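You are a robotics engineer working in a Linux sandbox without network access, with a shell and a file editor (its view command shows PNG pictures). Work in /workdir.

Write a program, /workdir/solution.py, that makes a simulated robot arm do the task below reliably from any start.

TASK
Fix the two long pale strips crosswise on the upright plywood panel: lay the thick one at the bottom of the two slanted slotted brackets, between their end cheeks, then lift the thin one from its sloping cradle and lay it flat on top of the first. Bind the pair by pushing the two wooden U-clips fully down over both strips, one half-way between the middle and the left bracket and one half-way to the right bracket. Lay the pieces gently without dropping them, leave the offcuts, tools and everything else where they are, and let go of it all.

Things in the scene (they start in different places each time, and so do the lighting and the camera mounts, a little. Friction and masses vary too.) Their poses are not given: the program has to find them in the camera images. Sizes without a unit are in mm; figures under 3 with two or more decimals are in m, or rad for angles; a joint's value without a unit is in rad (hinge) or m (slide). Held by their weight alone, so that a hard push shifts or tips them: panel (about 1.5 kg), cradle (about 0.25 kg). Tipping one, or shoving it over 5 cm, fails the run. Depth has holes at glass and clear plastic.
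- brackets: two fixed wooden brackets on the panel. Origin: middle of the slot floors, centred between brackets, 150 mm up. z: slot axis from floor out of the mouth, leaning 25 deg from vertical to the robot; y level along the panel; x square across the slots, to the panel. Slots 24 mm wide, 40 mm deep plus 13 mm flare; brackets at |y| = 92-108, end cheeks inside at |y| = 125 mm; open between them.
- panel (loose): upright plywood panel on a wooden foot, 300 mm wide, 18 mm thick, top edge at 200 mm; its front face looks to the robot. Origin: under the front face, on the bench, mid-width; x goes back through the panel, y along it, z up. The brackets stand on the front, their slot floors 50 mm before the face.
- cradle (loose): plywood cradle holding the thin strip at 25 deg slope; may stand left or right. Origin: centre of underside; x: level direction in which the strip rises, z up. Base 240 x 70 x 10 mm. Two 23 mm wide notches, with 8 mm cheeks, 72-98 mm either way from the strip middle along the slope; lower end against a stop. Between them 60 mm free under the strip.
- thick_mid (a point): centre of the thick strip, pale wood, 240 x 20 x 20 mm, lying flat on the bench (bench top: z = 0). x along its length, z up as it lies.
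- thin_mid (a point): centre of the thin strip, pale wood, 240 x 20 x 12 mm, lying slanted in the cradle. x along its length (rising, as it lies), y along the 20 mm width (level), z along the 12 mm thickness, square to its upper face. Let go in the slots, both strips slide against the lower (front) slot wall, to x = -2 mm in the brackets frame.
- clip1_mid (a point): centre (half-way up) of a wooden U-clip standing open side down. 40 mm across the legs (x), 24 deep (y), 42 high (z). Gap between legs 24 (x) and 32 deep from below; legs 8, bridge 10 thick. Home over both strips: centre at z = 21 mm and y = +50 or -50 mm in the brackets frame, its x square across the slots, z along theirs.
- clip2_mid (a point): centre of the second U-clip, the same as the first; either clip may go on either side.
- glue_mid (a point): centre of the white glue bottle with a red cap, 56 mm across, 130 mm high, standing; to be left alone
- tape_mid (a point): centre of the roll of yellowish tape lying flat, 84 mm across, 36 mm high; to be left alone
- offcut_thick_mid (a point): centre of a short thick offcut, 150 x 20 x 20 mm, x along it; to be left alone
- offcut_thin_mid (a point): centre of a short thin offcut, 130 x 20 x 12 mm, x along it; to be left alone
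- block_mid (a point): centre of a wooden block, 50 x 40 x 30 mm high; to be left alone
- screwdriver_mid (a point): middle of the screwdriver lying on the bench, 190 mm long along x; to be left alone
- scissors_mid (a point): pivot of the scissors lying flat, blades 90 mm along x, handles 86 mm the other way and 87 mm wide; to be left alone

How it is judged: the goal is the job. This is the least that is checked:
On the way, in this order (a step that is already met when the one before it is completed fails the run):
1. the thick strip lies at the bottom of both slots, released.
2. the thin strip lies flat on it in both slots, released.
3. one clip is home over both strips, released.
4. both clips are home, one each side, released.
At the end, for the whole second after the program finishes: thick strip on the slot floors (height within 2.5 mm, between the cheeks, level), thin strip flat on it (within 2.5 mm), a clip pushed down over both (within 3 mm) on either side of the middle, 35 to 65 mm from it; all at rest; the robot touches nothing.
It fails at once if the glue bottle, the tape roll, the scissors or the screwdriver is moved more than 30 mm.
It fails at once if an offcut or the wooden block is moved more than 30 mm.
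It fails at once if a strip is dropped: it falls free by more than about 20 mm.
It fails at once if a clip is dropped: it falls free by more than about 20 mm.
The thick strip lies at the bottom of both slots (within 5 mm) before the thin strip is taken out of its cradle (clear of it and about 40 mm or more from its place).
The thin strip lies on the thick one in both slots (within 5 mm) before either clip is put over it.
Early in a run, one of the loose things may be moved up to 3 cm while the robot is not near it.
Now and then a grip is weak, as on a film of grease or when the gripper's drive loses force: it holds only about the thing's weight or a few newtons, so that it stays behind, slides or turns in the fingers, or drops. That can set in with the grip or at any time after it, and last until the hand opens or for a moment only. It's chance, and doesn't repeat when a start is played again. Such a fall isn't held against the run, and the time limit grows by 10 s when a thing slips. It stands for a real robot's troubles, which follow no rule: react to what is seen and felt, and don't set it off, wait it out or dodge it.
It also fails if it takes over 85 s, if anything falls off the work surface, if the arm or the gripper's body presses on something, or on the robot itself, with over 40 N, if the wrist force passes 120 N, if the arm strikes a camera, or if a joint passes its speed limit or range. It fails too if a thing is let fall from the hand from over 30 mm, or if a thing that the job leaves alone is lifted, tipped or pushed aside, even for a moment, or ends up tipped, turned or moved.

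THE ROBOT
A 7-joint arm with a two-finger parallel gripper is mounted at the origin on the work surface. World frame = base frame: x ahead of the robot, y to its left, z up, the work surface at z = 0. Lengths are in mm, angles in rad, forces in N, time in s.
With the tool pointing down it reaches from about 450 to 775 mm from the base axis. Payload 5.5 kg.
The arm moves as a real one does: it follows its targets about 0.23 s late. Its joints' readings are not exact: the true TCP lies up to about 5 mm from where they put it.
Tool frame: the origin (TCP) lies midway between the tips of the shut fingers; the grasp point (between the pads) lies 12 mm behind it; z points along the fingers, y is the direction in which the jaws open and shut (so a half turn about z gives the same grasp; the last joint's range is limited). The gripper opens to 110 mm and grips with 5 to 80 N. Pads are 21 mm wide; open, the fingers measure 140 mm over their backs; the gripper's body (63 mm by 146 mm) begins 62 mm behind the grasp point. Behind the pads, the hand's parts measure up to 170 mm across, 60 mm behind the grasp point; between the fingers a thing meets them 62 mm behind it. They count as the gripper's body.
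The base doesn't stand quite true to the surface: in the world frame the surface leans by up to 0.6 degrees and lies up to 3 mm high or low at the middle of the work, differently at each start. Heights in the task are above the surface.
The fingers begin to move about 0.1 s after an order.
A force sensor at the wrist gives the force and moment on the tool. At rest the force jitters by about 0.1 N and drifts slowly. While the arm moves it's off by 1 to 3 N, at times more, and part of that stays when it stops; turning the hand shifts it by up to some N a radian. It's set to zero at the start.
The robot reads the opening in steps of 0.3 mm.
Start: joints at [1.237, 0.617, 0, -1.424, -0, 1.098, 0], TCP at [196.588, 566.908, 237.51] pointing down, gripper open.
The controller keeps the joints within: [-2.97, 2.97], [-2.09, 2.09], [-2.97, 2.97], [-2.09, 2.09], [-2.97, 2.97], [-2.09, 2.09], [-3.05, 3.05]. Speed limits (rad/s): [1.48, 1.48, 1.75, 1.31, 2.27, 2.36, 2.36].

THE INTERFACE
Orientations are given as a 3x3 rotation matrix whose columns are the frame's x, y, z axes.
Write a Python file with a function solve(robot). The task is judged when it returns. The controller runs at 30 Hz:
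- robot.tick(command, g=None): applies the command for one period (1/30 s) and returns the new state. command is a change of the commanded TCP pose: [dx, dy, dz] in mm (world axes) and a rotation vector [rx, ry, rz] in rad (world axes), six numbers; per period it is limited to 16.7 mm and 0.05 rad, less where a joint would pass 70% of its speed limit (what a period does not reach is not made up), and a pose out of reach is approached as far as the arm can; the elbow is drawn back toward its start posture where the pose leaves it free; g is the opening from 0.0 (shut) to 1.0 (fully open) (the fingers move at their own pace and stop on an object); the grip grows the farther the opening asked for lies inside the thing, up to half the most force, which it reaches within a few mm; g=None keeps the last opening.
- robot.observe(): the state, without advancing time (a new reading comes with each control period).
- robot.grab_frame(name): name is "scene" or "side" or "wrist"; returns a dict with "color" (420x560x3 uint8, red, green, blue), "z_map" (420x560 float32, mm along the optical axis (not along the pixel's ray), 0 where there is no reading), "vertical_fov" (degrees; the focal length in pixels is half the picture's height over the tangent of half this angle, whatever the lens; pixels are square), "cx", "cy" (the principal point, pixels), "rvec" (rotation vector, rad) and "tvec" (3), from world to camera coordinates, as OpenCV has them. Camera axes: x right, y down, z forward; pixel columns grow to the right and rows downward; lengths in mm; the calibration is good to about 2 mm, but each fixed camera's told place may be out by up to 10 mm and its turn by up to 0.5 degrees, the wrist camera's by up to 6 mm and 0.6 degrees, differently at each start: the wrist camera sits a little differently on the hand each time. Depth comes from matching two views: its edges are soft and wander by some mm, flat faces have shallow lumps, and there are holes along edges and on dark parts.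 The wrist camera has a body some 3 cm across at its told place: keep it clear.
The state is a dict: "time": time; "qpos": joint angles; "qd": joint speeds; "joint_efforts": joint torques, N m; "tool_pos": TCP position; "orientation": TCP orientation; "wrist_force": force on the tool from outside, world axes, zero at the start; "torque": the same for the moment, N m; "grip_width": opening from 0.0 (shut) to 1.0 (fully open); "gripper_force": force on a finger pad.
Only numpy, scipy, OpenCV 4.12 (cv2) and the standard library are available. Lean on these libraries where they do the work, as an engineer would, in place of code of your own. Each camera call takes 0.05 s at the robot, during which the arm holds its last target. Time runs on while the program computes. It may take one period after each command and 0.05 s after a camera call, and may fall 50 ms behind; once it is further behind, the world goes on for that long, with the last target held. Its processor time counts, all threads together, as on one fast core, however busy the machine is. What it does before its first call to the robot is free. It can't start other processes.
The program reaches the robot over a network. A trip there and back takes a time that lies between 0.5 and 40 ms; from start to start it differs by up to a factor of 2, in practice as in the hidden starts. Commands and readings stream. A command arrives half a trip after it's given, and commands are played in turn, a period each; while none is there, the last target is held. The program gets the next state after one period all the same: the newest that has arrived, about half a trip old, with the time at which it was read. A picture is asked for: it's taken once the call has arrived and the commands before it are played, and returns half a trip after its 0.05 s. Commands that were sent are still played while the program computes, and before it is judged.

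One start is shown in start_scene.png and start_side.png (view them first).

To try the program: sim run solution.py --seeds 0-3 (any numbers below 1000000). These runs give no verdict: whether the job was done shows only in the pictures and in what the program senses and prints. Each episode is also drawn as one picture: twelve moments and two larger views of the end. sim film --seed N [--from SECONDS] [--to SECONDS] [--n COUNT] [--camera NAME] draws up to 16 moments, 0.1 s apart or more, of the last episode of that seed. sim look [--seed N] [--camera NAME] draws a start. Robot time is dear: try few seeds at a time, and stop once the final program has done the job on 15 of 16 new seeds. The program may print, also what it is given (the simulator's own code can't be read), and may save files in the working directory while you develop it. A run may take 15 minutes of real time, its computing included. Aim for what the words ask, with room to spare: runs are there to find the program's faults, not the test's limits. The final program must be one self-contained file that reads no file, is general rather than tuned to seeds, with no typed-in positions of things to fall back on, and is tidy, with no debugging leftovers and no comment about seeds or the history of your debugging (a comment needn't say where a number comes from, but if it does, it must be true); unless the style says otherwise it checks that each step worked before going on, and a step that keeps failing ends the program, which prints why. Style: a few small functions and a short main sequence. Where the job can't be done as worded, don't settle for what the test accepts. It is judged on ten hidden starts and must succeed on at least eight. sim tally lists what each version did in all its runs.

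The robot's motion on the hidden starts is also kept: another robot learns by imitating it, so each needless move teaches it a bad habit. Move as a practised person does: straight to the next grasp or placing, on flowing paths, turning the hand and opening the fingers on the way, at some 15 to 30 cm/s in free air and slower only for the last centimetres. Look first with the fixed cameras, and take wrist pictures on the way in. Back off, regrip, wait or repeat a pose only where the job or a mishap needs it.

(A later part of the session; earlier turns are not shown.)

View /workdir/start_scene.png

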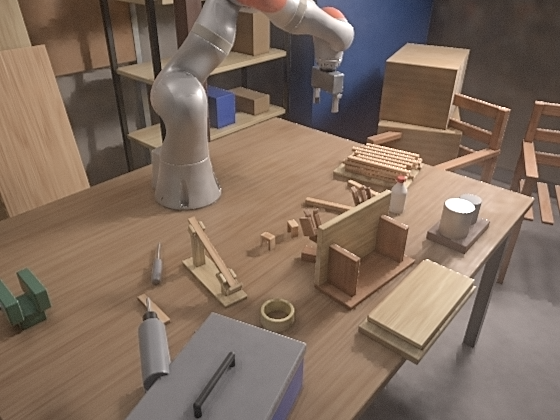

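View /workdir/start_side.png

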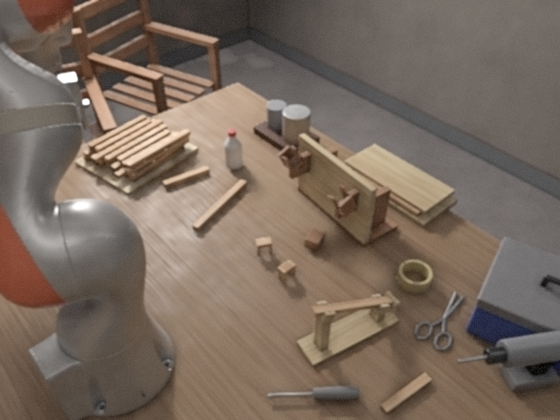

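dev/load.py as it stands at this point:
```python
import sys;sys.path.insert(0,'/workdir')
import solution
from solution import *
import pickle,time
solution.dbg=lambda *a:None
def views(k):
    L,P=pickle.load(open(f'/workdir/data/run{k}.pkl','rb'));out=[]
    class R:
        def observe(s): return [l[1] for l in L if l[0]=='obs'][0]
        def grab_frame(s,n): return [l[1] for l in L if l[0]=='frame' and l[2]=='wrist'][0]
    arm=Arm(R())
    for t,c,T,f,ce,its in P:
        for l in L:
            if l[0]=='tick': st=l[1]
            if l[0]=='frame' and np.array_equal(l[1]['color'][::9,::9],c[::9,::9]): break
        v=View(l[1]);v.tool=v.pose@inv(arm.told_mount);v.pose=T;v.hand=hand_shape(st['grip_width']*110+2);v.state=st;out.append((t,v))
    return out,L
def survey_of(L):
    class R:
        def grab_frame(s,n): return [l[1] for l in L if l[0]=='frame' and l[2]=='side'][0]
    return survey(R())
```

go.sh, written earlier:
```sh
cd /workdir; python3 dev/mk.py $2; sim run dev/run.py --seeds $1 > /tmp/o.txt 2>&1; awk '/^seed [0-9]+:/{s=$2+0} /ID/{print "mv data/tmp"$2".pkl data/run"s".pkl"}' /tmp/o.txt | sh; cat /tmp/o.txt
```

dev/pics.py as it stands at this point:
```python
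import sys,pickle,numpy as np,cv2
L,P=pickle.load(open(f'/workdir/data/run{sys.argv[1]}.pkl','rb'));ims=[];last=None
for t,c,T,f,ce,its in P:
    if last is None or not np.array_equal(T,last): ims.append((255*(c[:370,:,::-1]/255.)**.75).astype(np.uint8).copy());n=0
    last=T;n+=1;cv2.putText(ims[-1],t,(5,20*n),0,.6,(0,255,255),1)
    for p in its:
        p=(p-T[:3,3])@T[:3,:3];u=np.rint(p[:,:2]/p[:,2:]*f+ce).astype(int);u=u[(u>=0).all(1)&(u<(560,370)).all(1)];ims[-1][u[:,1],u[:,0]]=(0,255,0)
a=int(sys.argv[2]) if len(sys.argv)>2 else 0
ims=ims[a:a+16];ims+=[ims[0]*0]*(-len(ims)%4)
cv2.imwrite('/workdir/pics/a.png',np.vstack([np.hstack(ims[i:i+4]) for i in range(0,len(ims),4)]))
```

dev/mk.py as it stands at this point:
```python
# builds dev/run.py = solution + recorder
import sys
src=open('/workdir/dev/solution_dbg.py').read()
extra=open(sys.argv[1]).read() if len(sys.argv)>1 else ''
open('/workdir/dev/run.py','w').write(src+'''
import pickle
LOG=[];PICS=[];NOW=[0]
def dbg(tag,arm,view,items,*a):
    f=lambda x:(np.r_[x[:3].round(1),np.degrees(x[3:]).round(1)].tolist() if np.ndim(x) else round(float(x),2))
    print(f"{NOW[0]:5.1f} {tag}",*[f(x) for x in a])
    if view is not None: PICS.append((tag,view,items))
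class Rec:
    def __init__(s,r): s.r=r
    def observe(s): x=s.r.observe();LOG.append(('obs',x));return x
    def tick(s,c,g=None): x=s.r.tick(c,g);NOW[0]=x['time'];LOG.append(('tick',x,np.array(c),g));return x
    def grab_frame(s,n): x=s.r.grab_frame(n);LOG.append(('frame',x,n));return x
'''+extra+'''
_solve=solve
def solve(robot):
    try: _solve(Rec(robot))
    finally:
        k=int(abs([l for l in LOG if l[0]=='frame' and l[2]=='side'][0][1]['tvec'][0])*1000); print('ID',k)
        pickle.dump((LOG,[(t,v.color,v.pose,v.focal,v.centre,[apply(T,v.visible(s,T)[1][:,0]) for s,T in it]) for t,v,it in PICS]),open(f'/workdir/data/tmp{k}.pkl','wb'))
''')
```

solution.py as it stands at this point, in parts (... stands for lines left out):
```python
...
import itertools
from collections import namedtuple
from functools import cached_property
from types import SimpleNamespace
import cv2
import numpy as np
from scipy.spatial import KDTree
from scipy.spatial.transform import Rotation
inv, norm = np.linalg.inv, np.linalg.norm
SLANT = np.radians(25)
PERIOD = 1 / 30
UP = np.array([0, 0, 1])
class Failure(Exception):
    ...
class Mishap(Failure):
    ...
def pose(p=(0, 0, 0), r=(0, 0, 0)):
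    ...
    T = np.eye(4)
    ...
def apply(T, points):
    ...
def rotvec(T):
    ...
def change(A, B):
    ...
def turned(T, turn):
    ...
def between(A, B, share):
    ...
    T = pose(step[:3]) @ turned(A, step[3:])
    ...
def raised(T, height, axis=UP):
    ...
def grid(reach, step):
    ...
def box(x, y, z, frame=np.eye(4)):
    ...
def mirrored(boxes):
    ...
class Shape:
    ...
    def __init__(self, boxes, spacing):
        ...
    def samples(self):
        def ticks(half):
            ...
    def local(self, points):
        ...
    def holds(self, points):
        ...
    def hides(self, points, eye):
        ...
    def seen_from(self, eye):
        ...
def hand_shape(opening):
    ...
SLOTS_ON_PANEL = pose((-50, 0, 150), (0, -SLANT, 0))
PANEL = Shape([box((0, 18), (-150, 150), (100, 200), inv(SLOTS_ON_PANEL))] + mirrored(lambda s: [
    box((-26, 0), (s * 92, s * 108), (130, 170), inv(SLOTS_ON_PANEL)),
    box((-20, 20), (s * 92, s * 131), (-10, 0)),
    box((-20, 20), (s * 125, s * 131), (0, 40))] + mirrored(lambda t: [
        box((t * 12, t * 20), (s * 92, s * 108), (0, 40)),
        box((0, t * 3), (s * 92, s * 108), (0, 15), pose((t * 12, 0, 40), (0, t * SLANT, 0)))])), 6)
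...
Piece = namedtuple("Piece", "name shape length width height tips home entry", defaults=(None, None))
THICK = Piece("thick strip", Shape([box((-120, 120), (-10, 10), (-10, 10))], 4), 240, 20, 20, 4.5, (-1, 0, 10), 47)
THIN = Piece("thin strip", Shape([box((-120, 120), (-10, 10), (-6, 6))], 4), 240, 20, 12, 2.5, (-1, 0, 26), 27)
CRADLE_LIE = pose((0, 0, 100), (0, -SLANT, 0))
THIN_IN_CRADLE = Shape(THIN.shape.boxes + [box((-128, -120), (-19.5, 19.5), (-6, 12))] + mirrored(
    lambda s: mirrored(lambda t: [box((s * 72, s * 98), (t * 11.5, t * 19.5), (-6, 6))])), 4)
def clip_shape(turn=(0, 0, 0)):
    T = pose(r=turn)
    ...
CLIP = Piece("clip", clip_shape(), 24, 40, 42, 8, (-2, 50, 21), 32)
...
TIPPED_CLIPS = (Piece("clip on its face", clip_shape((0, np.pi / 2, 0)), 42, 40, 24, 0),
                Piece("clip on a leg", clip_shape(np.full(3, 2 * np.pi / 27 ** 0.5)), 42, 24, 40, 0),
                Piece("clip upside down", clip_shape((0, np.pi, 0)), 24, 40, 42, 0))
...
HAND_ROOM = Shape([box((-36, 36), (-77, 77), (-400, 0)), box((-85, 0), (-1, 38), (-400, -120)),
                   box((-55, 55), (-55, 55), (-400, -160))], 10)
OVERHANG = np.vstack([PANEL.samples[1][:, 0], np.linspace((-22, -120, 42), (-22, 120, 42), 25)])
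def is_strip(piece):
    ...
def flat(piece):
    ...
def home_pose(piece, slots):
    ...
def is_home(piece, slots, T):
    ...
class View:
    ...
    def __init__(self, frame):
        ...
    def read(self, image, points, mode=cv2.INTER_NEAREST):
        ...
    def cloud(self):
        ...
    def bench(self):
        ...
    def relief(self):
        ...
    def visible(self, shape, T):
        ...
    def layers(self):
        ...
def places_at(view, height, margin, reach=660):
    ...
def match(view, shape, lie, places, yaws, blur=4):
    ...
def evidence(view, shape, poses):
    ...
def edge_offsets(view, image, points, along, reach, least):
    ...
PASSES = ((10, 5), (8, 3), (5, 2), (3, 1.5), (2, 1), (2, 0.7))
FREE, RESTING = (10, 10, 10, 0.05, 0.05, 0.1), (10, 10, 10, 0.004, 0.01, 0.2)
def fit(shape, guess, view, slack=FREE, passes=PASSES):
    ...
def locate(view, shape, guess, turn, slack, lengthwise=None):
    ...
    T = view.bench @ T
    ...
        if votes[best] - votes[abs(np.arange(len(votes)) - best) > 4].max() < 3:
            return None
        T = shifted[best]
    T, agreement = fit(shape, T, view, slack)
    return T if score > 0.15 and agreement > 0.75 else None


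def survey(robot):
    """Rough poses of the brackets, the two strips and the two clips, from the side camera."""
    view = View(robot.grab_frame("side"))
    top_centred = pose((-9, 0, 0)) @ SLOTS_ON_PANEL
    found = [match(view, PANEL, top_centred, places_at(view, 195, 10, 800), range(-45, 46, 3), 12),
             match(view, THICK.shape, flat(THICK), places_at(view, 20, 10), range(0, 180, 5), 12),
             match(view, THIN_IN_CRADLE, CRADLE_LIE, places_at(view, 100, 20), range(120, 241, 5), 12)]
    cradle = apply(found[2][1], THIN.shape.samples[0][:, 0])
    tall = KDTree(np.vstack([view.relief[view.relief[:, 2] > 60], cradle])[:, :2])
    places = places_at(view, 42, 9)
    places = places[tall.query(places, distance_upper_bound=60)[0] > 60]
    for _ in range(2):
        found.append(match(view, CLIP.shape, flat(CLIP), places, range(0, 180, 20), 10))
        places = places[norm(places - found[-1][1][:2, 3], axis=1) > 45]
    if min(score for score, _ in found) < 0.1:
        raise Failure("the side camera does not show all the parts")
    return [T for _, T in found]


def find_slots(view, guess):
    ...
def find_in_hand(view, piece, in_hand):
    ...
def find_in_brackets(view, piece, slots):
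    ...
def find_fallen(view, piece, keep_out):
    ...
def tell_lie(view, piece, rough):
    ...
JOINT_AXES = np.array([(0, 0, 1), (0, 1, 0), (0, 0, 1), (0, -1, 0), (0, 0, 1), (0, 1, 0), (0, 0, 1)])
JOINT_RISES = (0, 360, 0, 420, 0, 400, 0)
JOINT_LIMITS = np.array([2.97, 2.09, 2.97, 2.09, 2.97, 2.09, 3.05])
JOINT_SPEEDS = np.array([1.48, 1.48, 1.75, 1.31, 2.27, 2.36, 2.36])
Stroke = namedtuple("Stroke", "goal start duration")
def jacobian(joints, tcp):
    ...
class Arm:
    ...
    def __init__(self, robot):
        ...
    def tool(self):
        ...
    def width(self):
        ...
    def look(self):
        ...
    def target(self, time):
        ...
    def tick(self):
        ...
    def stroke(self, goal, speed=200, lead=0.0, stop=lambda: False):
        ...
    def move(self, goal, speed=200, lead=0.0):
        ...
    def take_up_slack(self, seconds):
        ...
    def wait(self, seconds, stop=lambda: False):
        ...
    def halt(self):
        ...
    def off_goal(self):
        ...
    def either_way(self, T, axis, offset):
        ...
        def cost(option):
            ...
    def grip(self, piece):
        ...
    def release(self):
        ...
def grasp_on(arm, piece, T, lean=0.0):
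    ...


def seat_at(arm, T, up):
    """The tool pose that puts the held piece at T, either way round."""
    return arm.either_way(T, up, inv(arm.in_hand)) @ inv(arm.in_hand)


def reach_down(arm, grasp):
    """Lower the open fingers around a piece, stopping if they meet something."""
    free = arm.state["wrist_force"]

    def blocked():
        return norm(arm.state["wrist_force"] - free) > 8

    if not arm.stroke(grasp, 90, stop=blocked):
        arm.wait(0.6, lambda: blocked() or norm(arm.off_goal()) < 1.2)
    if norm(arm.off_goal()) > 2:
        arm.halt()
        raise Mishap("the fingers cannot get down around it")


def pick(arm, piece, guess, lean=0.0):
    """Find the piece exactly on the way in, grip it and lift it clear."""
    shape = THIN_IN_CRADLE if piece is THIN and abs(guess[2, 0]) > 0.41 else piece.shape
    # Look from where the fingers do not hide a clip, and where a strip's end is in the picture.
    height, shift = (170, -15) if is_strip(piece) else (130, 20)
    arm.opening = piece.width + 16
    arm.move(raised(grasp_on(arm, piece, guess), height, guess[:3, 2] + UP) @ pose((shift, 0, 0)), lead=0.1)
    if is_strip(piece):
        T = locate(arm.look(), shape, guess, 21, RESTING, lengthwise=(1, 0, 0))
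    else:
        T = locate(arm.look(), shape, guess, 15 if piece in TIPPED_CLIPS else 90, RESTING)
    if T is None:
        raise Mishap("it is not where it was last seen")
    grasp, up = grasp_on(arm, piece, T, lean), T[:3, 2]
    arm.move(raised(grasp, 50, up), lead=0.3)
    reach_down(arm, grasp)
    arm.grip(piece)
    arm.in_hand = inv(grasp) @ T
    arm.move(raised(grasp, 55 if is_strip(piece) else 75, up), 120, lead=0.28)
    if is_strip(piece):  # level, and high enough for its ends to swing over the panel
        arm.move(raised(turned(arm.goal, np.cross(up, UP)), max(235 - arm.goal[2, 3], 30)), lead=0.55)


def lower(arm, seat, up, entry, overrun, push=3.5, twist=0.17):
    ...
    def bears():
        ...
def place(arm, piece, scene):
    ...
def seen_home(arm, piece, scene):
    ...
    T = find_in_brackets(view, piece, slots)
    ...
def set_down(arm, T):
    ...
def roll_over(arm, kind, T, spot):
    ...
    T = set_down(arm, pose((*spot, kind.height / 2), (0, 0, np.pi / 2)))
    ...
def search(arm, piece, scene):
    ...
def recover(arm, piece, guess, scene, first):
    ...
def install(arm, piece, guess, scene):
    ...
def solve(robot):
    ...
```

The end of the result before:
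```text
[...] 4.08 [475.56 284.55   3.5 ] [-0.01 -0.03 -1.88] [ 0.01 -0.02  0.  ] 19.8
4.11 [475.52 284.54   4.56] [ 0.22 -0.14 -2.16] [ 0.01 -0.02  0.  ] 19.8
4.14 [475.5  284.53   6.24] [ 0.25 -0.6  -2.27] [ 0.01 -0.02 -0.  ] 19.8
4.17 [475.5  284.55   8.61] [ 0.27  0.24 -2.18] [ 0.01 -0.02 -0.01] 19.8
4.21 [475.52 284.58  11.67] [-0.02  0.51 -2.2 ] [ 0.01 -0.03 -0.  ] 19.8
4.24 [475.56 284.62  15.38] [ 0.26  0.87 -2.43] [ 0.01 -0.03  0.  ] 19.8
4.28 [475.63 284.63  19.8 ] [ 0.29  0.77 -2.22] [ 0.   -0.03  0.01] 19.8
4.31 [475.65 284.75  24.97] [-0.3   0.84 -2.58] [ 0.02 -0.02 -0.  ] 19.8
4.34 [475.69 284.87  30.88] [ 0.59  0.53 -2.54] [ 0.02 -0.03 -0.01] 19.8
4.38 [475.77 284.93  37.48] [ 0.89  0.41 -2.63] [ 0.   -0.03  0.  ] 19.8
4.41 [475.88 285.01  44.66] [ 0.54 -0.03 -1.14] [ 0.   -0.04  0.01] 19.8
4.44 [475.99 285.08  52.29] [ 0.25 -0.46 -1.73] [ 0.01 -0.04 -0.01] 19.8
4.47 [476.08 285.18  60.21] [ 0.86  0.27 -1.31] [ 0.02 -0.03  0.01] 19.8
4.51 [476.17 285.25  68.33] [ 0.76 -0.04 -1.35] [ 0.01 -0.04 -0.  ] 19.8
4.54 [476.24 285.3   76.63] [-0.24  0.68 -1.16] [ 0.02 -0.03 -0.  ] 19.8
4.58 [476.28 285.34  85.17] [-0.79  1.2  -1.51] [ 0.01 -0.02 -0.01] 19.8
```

```bash
cd /workdir && sim film --seed 102 --from 1.5 --to 3.0 --n 16 --camera side && python3 - <<'E'
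import cv2,glob,os,numpy as np
f=max(glob.glob('pics/part_*_102.png'),key=os.path.getmtime);im=cv2.imread(f);h,w=225,300
T=[im[r*h:(r+1)*h,c*w:(c+1)*w] for r in range(4) for c in range(4)]
C=[cv2.resize(t[40:125,70:170],None,fx=4,fy=4,interpolation=cv2.INTER_CUBIC) for t in T]
for i,c in enumerate(C):
    cv2.putText(c,f"{1.5+.1*i:.1f}",(5,20),0,.7,(0,255,255),2)
    for x in range(0,400,40): c[::3,x]=255
cv2.imwrite('pics/a.png',np.vstack([np.hstack(C[i:i+4]) for i in range(0,16,4)]))
E
cd dev; python3 - <<'E'
from load import *
L,P=pickle.load(open('../data/run102.pkl','rb'))
for l in L[::3]:
    if l[0]=='tick' and 1.4<l[1]['time']<3.1: print(round(l[1]['time'],2),l[1]['tool_pos'].round(), norm(l[1]['tool_pos']-(475,285,7)).round())
E
```

View /workdir/pics/a.png

```text
picture: /workdir/pics/part_5_102.png
1.48 [342. 443. 208.] 288.0
1.57 [364. 420. 203.] 263.0
1.68 [385. 396. 199.] 239.0
1.77 [404. 373. 194.] 219.0
1.88 [421. 350. 190.] 202.0
1.98 [436. 330. 187.] 189.0
2.08 [448. 311. 183.] 180.0
2.17 [458. 296. 181.] 175.0
2.41 [471. 274. 177.] 170.0
2.51 [473. 270. 175.] 169.0
2.61 [474. 269. 170.] 163.0
2.71 [475. 271. 157.] 151.0
2.81 [476. 273. 138.] 132.0
2.91 [476. 276. 116.] 109.0
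3.01 [476. 280.  91.] 84.0
```

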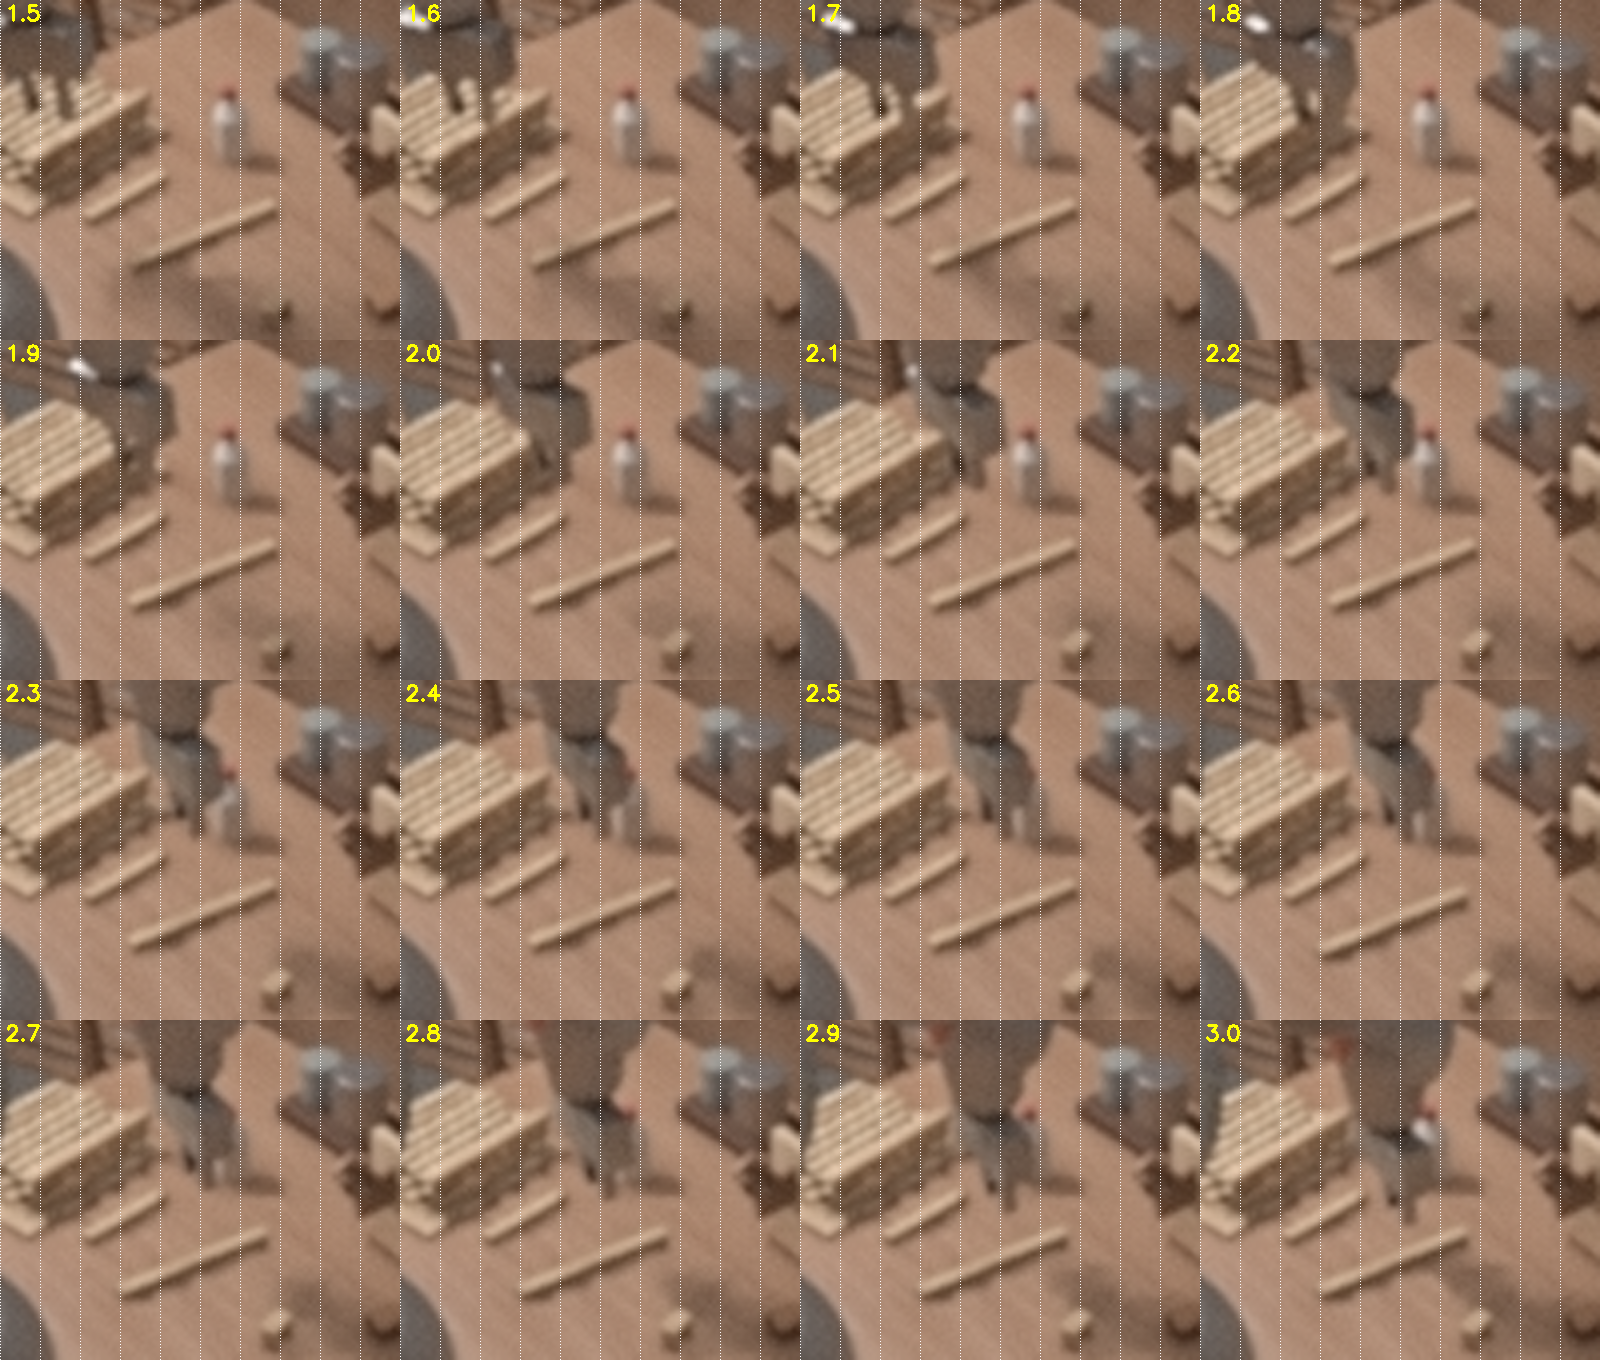

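```bash
cd /workdir && python3 - <<'E'
s=open('dev/solution_dbg.py').read()
def rep(a,b):
    global s
    assert s.count(a)==1,a
    s=s.replace(a,b)
rep('''def survey(robot):
''','''def has_moved(view, shape, T):
    """Whether a strip has been pushed along or aside since it was seen at T."""
    shifts = np.arange(-30, 31, 2)
    votes = evidence(view, shape, [T @ pose((shift, 0, 0)) for shift in shifts])
    dbg('moved?',None,view,[(shape,T)],votes.max()-votes[abs(shifts)<=2].max(),shifts[votes.argmax()],fit(shape, T, view, RESTING, PASSES[-1:])[1],norm(view.tool[:3,3]-T[:3,3]))  #DBG
    return votes.max() > votes[abs(shifts) <= 2].max() + 8 or fit(shape, T, view, RESTING, PASSES[-1:])[1] < 0.7


def survey(robot):
''')
a=s.index('def pick(arm'); b=s.index('    reach_down(arm, grasp)\n    arm.grip')
s=s[:a]+'''def approach(arm, piece, guess, lean, recheck=True):
    """Come in close over a piece, finding it exactly on the way. Returns its pose and the grasp."""
    shape = THIN_IN_CRADLE if piece is THIN and abs(guess[2, 0]) > 0.41 else piece.shape
    # Look from where the fingers do not hide a clip, and where a strip's end is in the picture.
    height, shift = (170, -15) if is_strip(piece) else (130, 20)
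    arm.move(raised(grasp_on(arm, piece, guess), height, guess[:3, 2] + UP) @ pose((shift, 0, 0)), lead=0.1)
    if is_strip(piece):
        T = locate(arm.look(), shape, guess, 21, RESTING, lengthwise=(1, 0, 0))
    else:
        T = locate(arm.look(), shape, guess, 15 if piece in TIPPED_CLIPS else 90, RESTING)
    if T is None:
        raise Mishap("it is not where it was last seen")
    grasp = grasp_on(arm, piece, T, lean)
    arm.move(raised(grasp, 50, T[:3, 2]), lead=0.3)
    if recheck and is_strip(piece) and has_moved(arm.look(), shape, T):
        print(f"{piece.name}: it has been moved, looking again")
        return approach(arm, piece, guess, lean, recheck=False)
    return T, grasp


def pick(arm, piece, guess, lean=0.0):
    """Grip a piece that lies near the guess and lift it clear."""
    arm.opening = piece.width + 16
    T, grasp = approach(arm, piece, guess, lean)
    up = T[:3, 2]
'''+s[b:]
open('dev/solution_dbg.py','w').write(s)
open('solution.py','w').write(''.join(l for l in s.splitlines(True) if '#DBG' not in l))
E
sh dev/go.sh 101-104 | grep -v 'inhand\|check\|gripped\|slots\|lowered'
```

```text
seed 101: ran (36.6 s, 0.38 s of it while the program computed)
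  peaks (forces smoothed over 0.04 s; joint_speed as a share of its limit): {'wrist_N': 15.68, 'joint_speed': 0.49}
  printed:
    survey [([651.0, -49.0], 0.47), ([475.0, -285.0], 0.64), ([470.0, 275.0], 0.36), ([475.0, -100.0], 0.75), ([460.0, 65.0], 0.69)]
      4.7 pick 0.87 0.99 27.0 [6.5, 1.4, -1.3, -1.5, -0.5, -3.2] [6.5, 1.3, -0.2, -0.9, -0.1, 0.3]
      5.2 moved? 0.0 0.0 0.99 132.82
     13.8 pick 0.85 0.94 101.0 [8.7, -8.2, -4.8, -0.0, -0.8, 4.2] [0.1, 0.8, -0.3, 0.6, -0.0, 0.7]
     14.4 moved? 0.0 0.0 0.94 133.9
     21.6 pick 0.93 0.98 99.0 [4.4, -0.4, -2.5, -1.3, -0.5, 7.6] [-0.3, -0.6, -0.2, -0.7, 0.2, 7.6]
     28.5 pick 0.87 1.0 99.0 [11.6, -1.6, -3.5, -1.7, -0.9, 12.9] [2.0, -1.8, -0.0, -1.2, -0.1, 12.9]
    Done.
    ID 386824
seed 102: ran (36.13 s, 0.21 s of it while the program computed)
  peaks (forces smoothed over 0.04 s; joint_speed as a share of its limit): {'wrist_N': 17.95, 'joint_speed': 0.6}
  printed:
    survey [([621.0, -2.0], 0.38), ([460.0, 270.0], 0.46), ([490.0, -315.0], 0.7), ([435.0, -85.0], 0.6), ([440.0, 65.0], 0.59)]
      2.2 pick 0.86 0.99 37.0 [15.7, 14.6, -2.8, -0.4, 0.2, 1.1] [0.6, -0.4, 0.0, -0.6, 0.1, 1.1]
      2.8 moved? 28.0 20.0 0.53 133.28
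    thick strip: it has been moved, looking again
      3.5 pick 0.69 1.0 14.0 [-5.3, 10.4, -2.6, -0.3, 0.2, 1.1] [-0.3, 0.4, 0.0, -0.5, 0.1, 1.1]
     13.1 pick 0.78 0.92 190.0 [-2.1, 10.0, -5.2, 0.3, 0.4, 1.5] [-2.8, -0.3, 0.9, 0.5, -0.0, 1.5]
     13.7 moved? 0.0 0.0 0.96 134.87
     21.0 pick 0.92 0.99 99.0 [8.3, 14.2, -4.7, 0.3, -0.1, -14.0] [-1.6, -0.8, 0.2, 0.3, 0.1, 1.0]
     28.8 pick 0.95 0.99 99.0 [11.5, 9.9, -4.9, -0.4, -0.4, -2.1] [1.6, -0.1, 0.4, -0.3, -0.2, -2.1]
    Done.
    ID 349820
seed 103: ran (39.85 s, 0.31 s of it while the program computed)
  peaks (forces smoothed over 0.04 s; joint_speed as a share of its limit): {'wrist_N': 21.52, 'joint_speed': 0.51}
  printed:
    survey [([611.0, -26.0], 0.35), ([455.0, -285.0], 0.59), ([455.0, 285.0], 0.46), ([435.0, -45.0], 0.66), ([425.0, 105.0], 0.51)]
      4.6 pick 0.85 0.97 30.0 [16.4, -12.6, -3.7, -1.0, -0.1, -3.4] [-3.6, -2.7, -0.2, -0.6, -0.1, 0.1]
      5.2 moved? 0.0 -2.0 0.99 135.75
     14.6 pick 0.69 0.92 104.0 [32.0, -15.1, -3.5, -1.3, -0.1, 6.0] [2.2, -1.0, -0.4, -0.8, -0.1, -1.0]
     15.1 moved? 0.0 0.0 0.94 128.73
     22.7 pick 0.87 0.98 99.0 [6.5, -11.5, -3.8, 0.4, -0.4, 10.7] [1.7, -1.4, 0.0, 0.1, -0.1, 10.7]
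     31.8 pick 0.89 0.99 99.0 [33.9, 16.1, -4.4, -0.9, -0.0, 9.7] [-1.0, 0.9, -0.2, -0.5, 0.1, -5.3]
    Done.
    ID 327152
seed 104: ran (38.74 s, 0.35 s of it while the program computed)
  peaks (forces smoothed over 0.04 s; joint_speed as a share of its limit): {'wrist_N': 19.82, 'joint_speed': 0.5}
  printed:
    survey [([622.0, -54.0], 0.4), ([465.0, -300.0], 0.62), ([425.0, 290.0], 0.41), ([435.0, 65.0], 0.68), ([440.0, -90.0], 0.55)]
      4.8 pick 0.86 0.98 42.0 [16.4, -4.6, -2.1, -1.2, 0.1, -0.8] [1.4, 0.3, -0.2, -1.0, -0.4, -0.8]
      5.3 moved? 0.0 2.0 0.98 133.68
     14.8 pick 0.69 0.94 108.0 [34.5, -8.5, 0.6, -0.6, 0.2, 3.3] [-0.8, 1.0, -0.5, -0.3, -0.1, -0.2]
     15.3 moved? 0.0 0.0 0.94 130.95
     22.9 pick 0.86 0.96 99.0 [9.0, -16.5, -1.4, 0.1, 0.4, -7.2] [-1.1, -1.4, -0.2, -0.2, 0.0, -7.2]
     30.7 pick 0.89 0.99 99.0 [16.5, 0.8, -0.8, 0.5, 0.4, 0.4] [1.4, 0.9, -0.4, 0.2, 0.0, 0.4]
    Done.
    ID 339073
seed 101 drawn, picture: /workdir/pics/film_67_101.png
seed 102 drawn, picture: /workdir/pics/film_67_102.png
seed 103 drawn, picture: /workdir/pics/film_67_103.png
seed 104 drawn, picture: /workdir/pics/film_67_104.png
4 run
```

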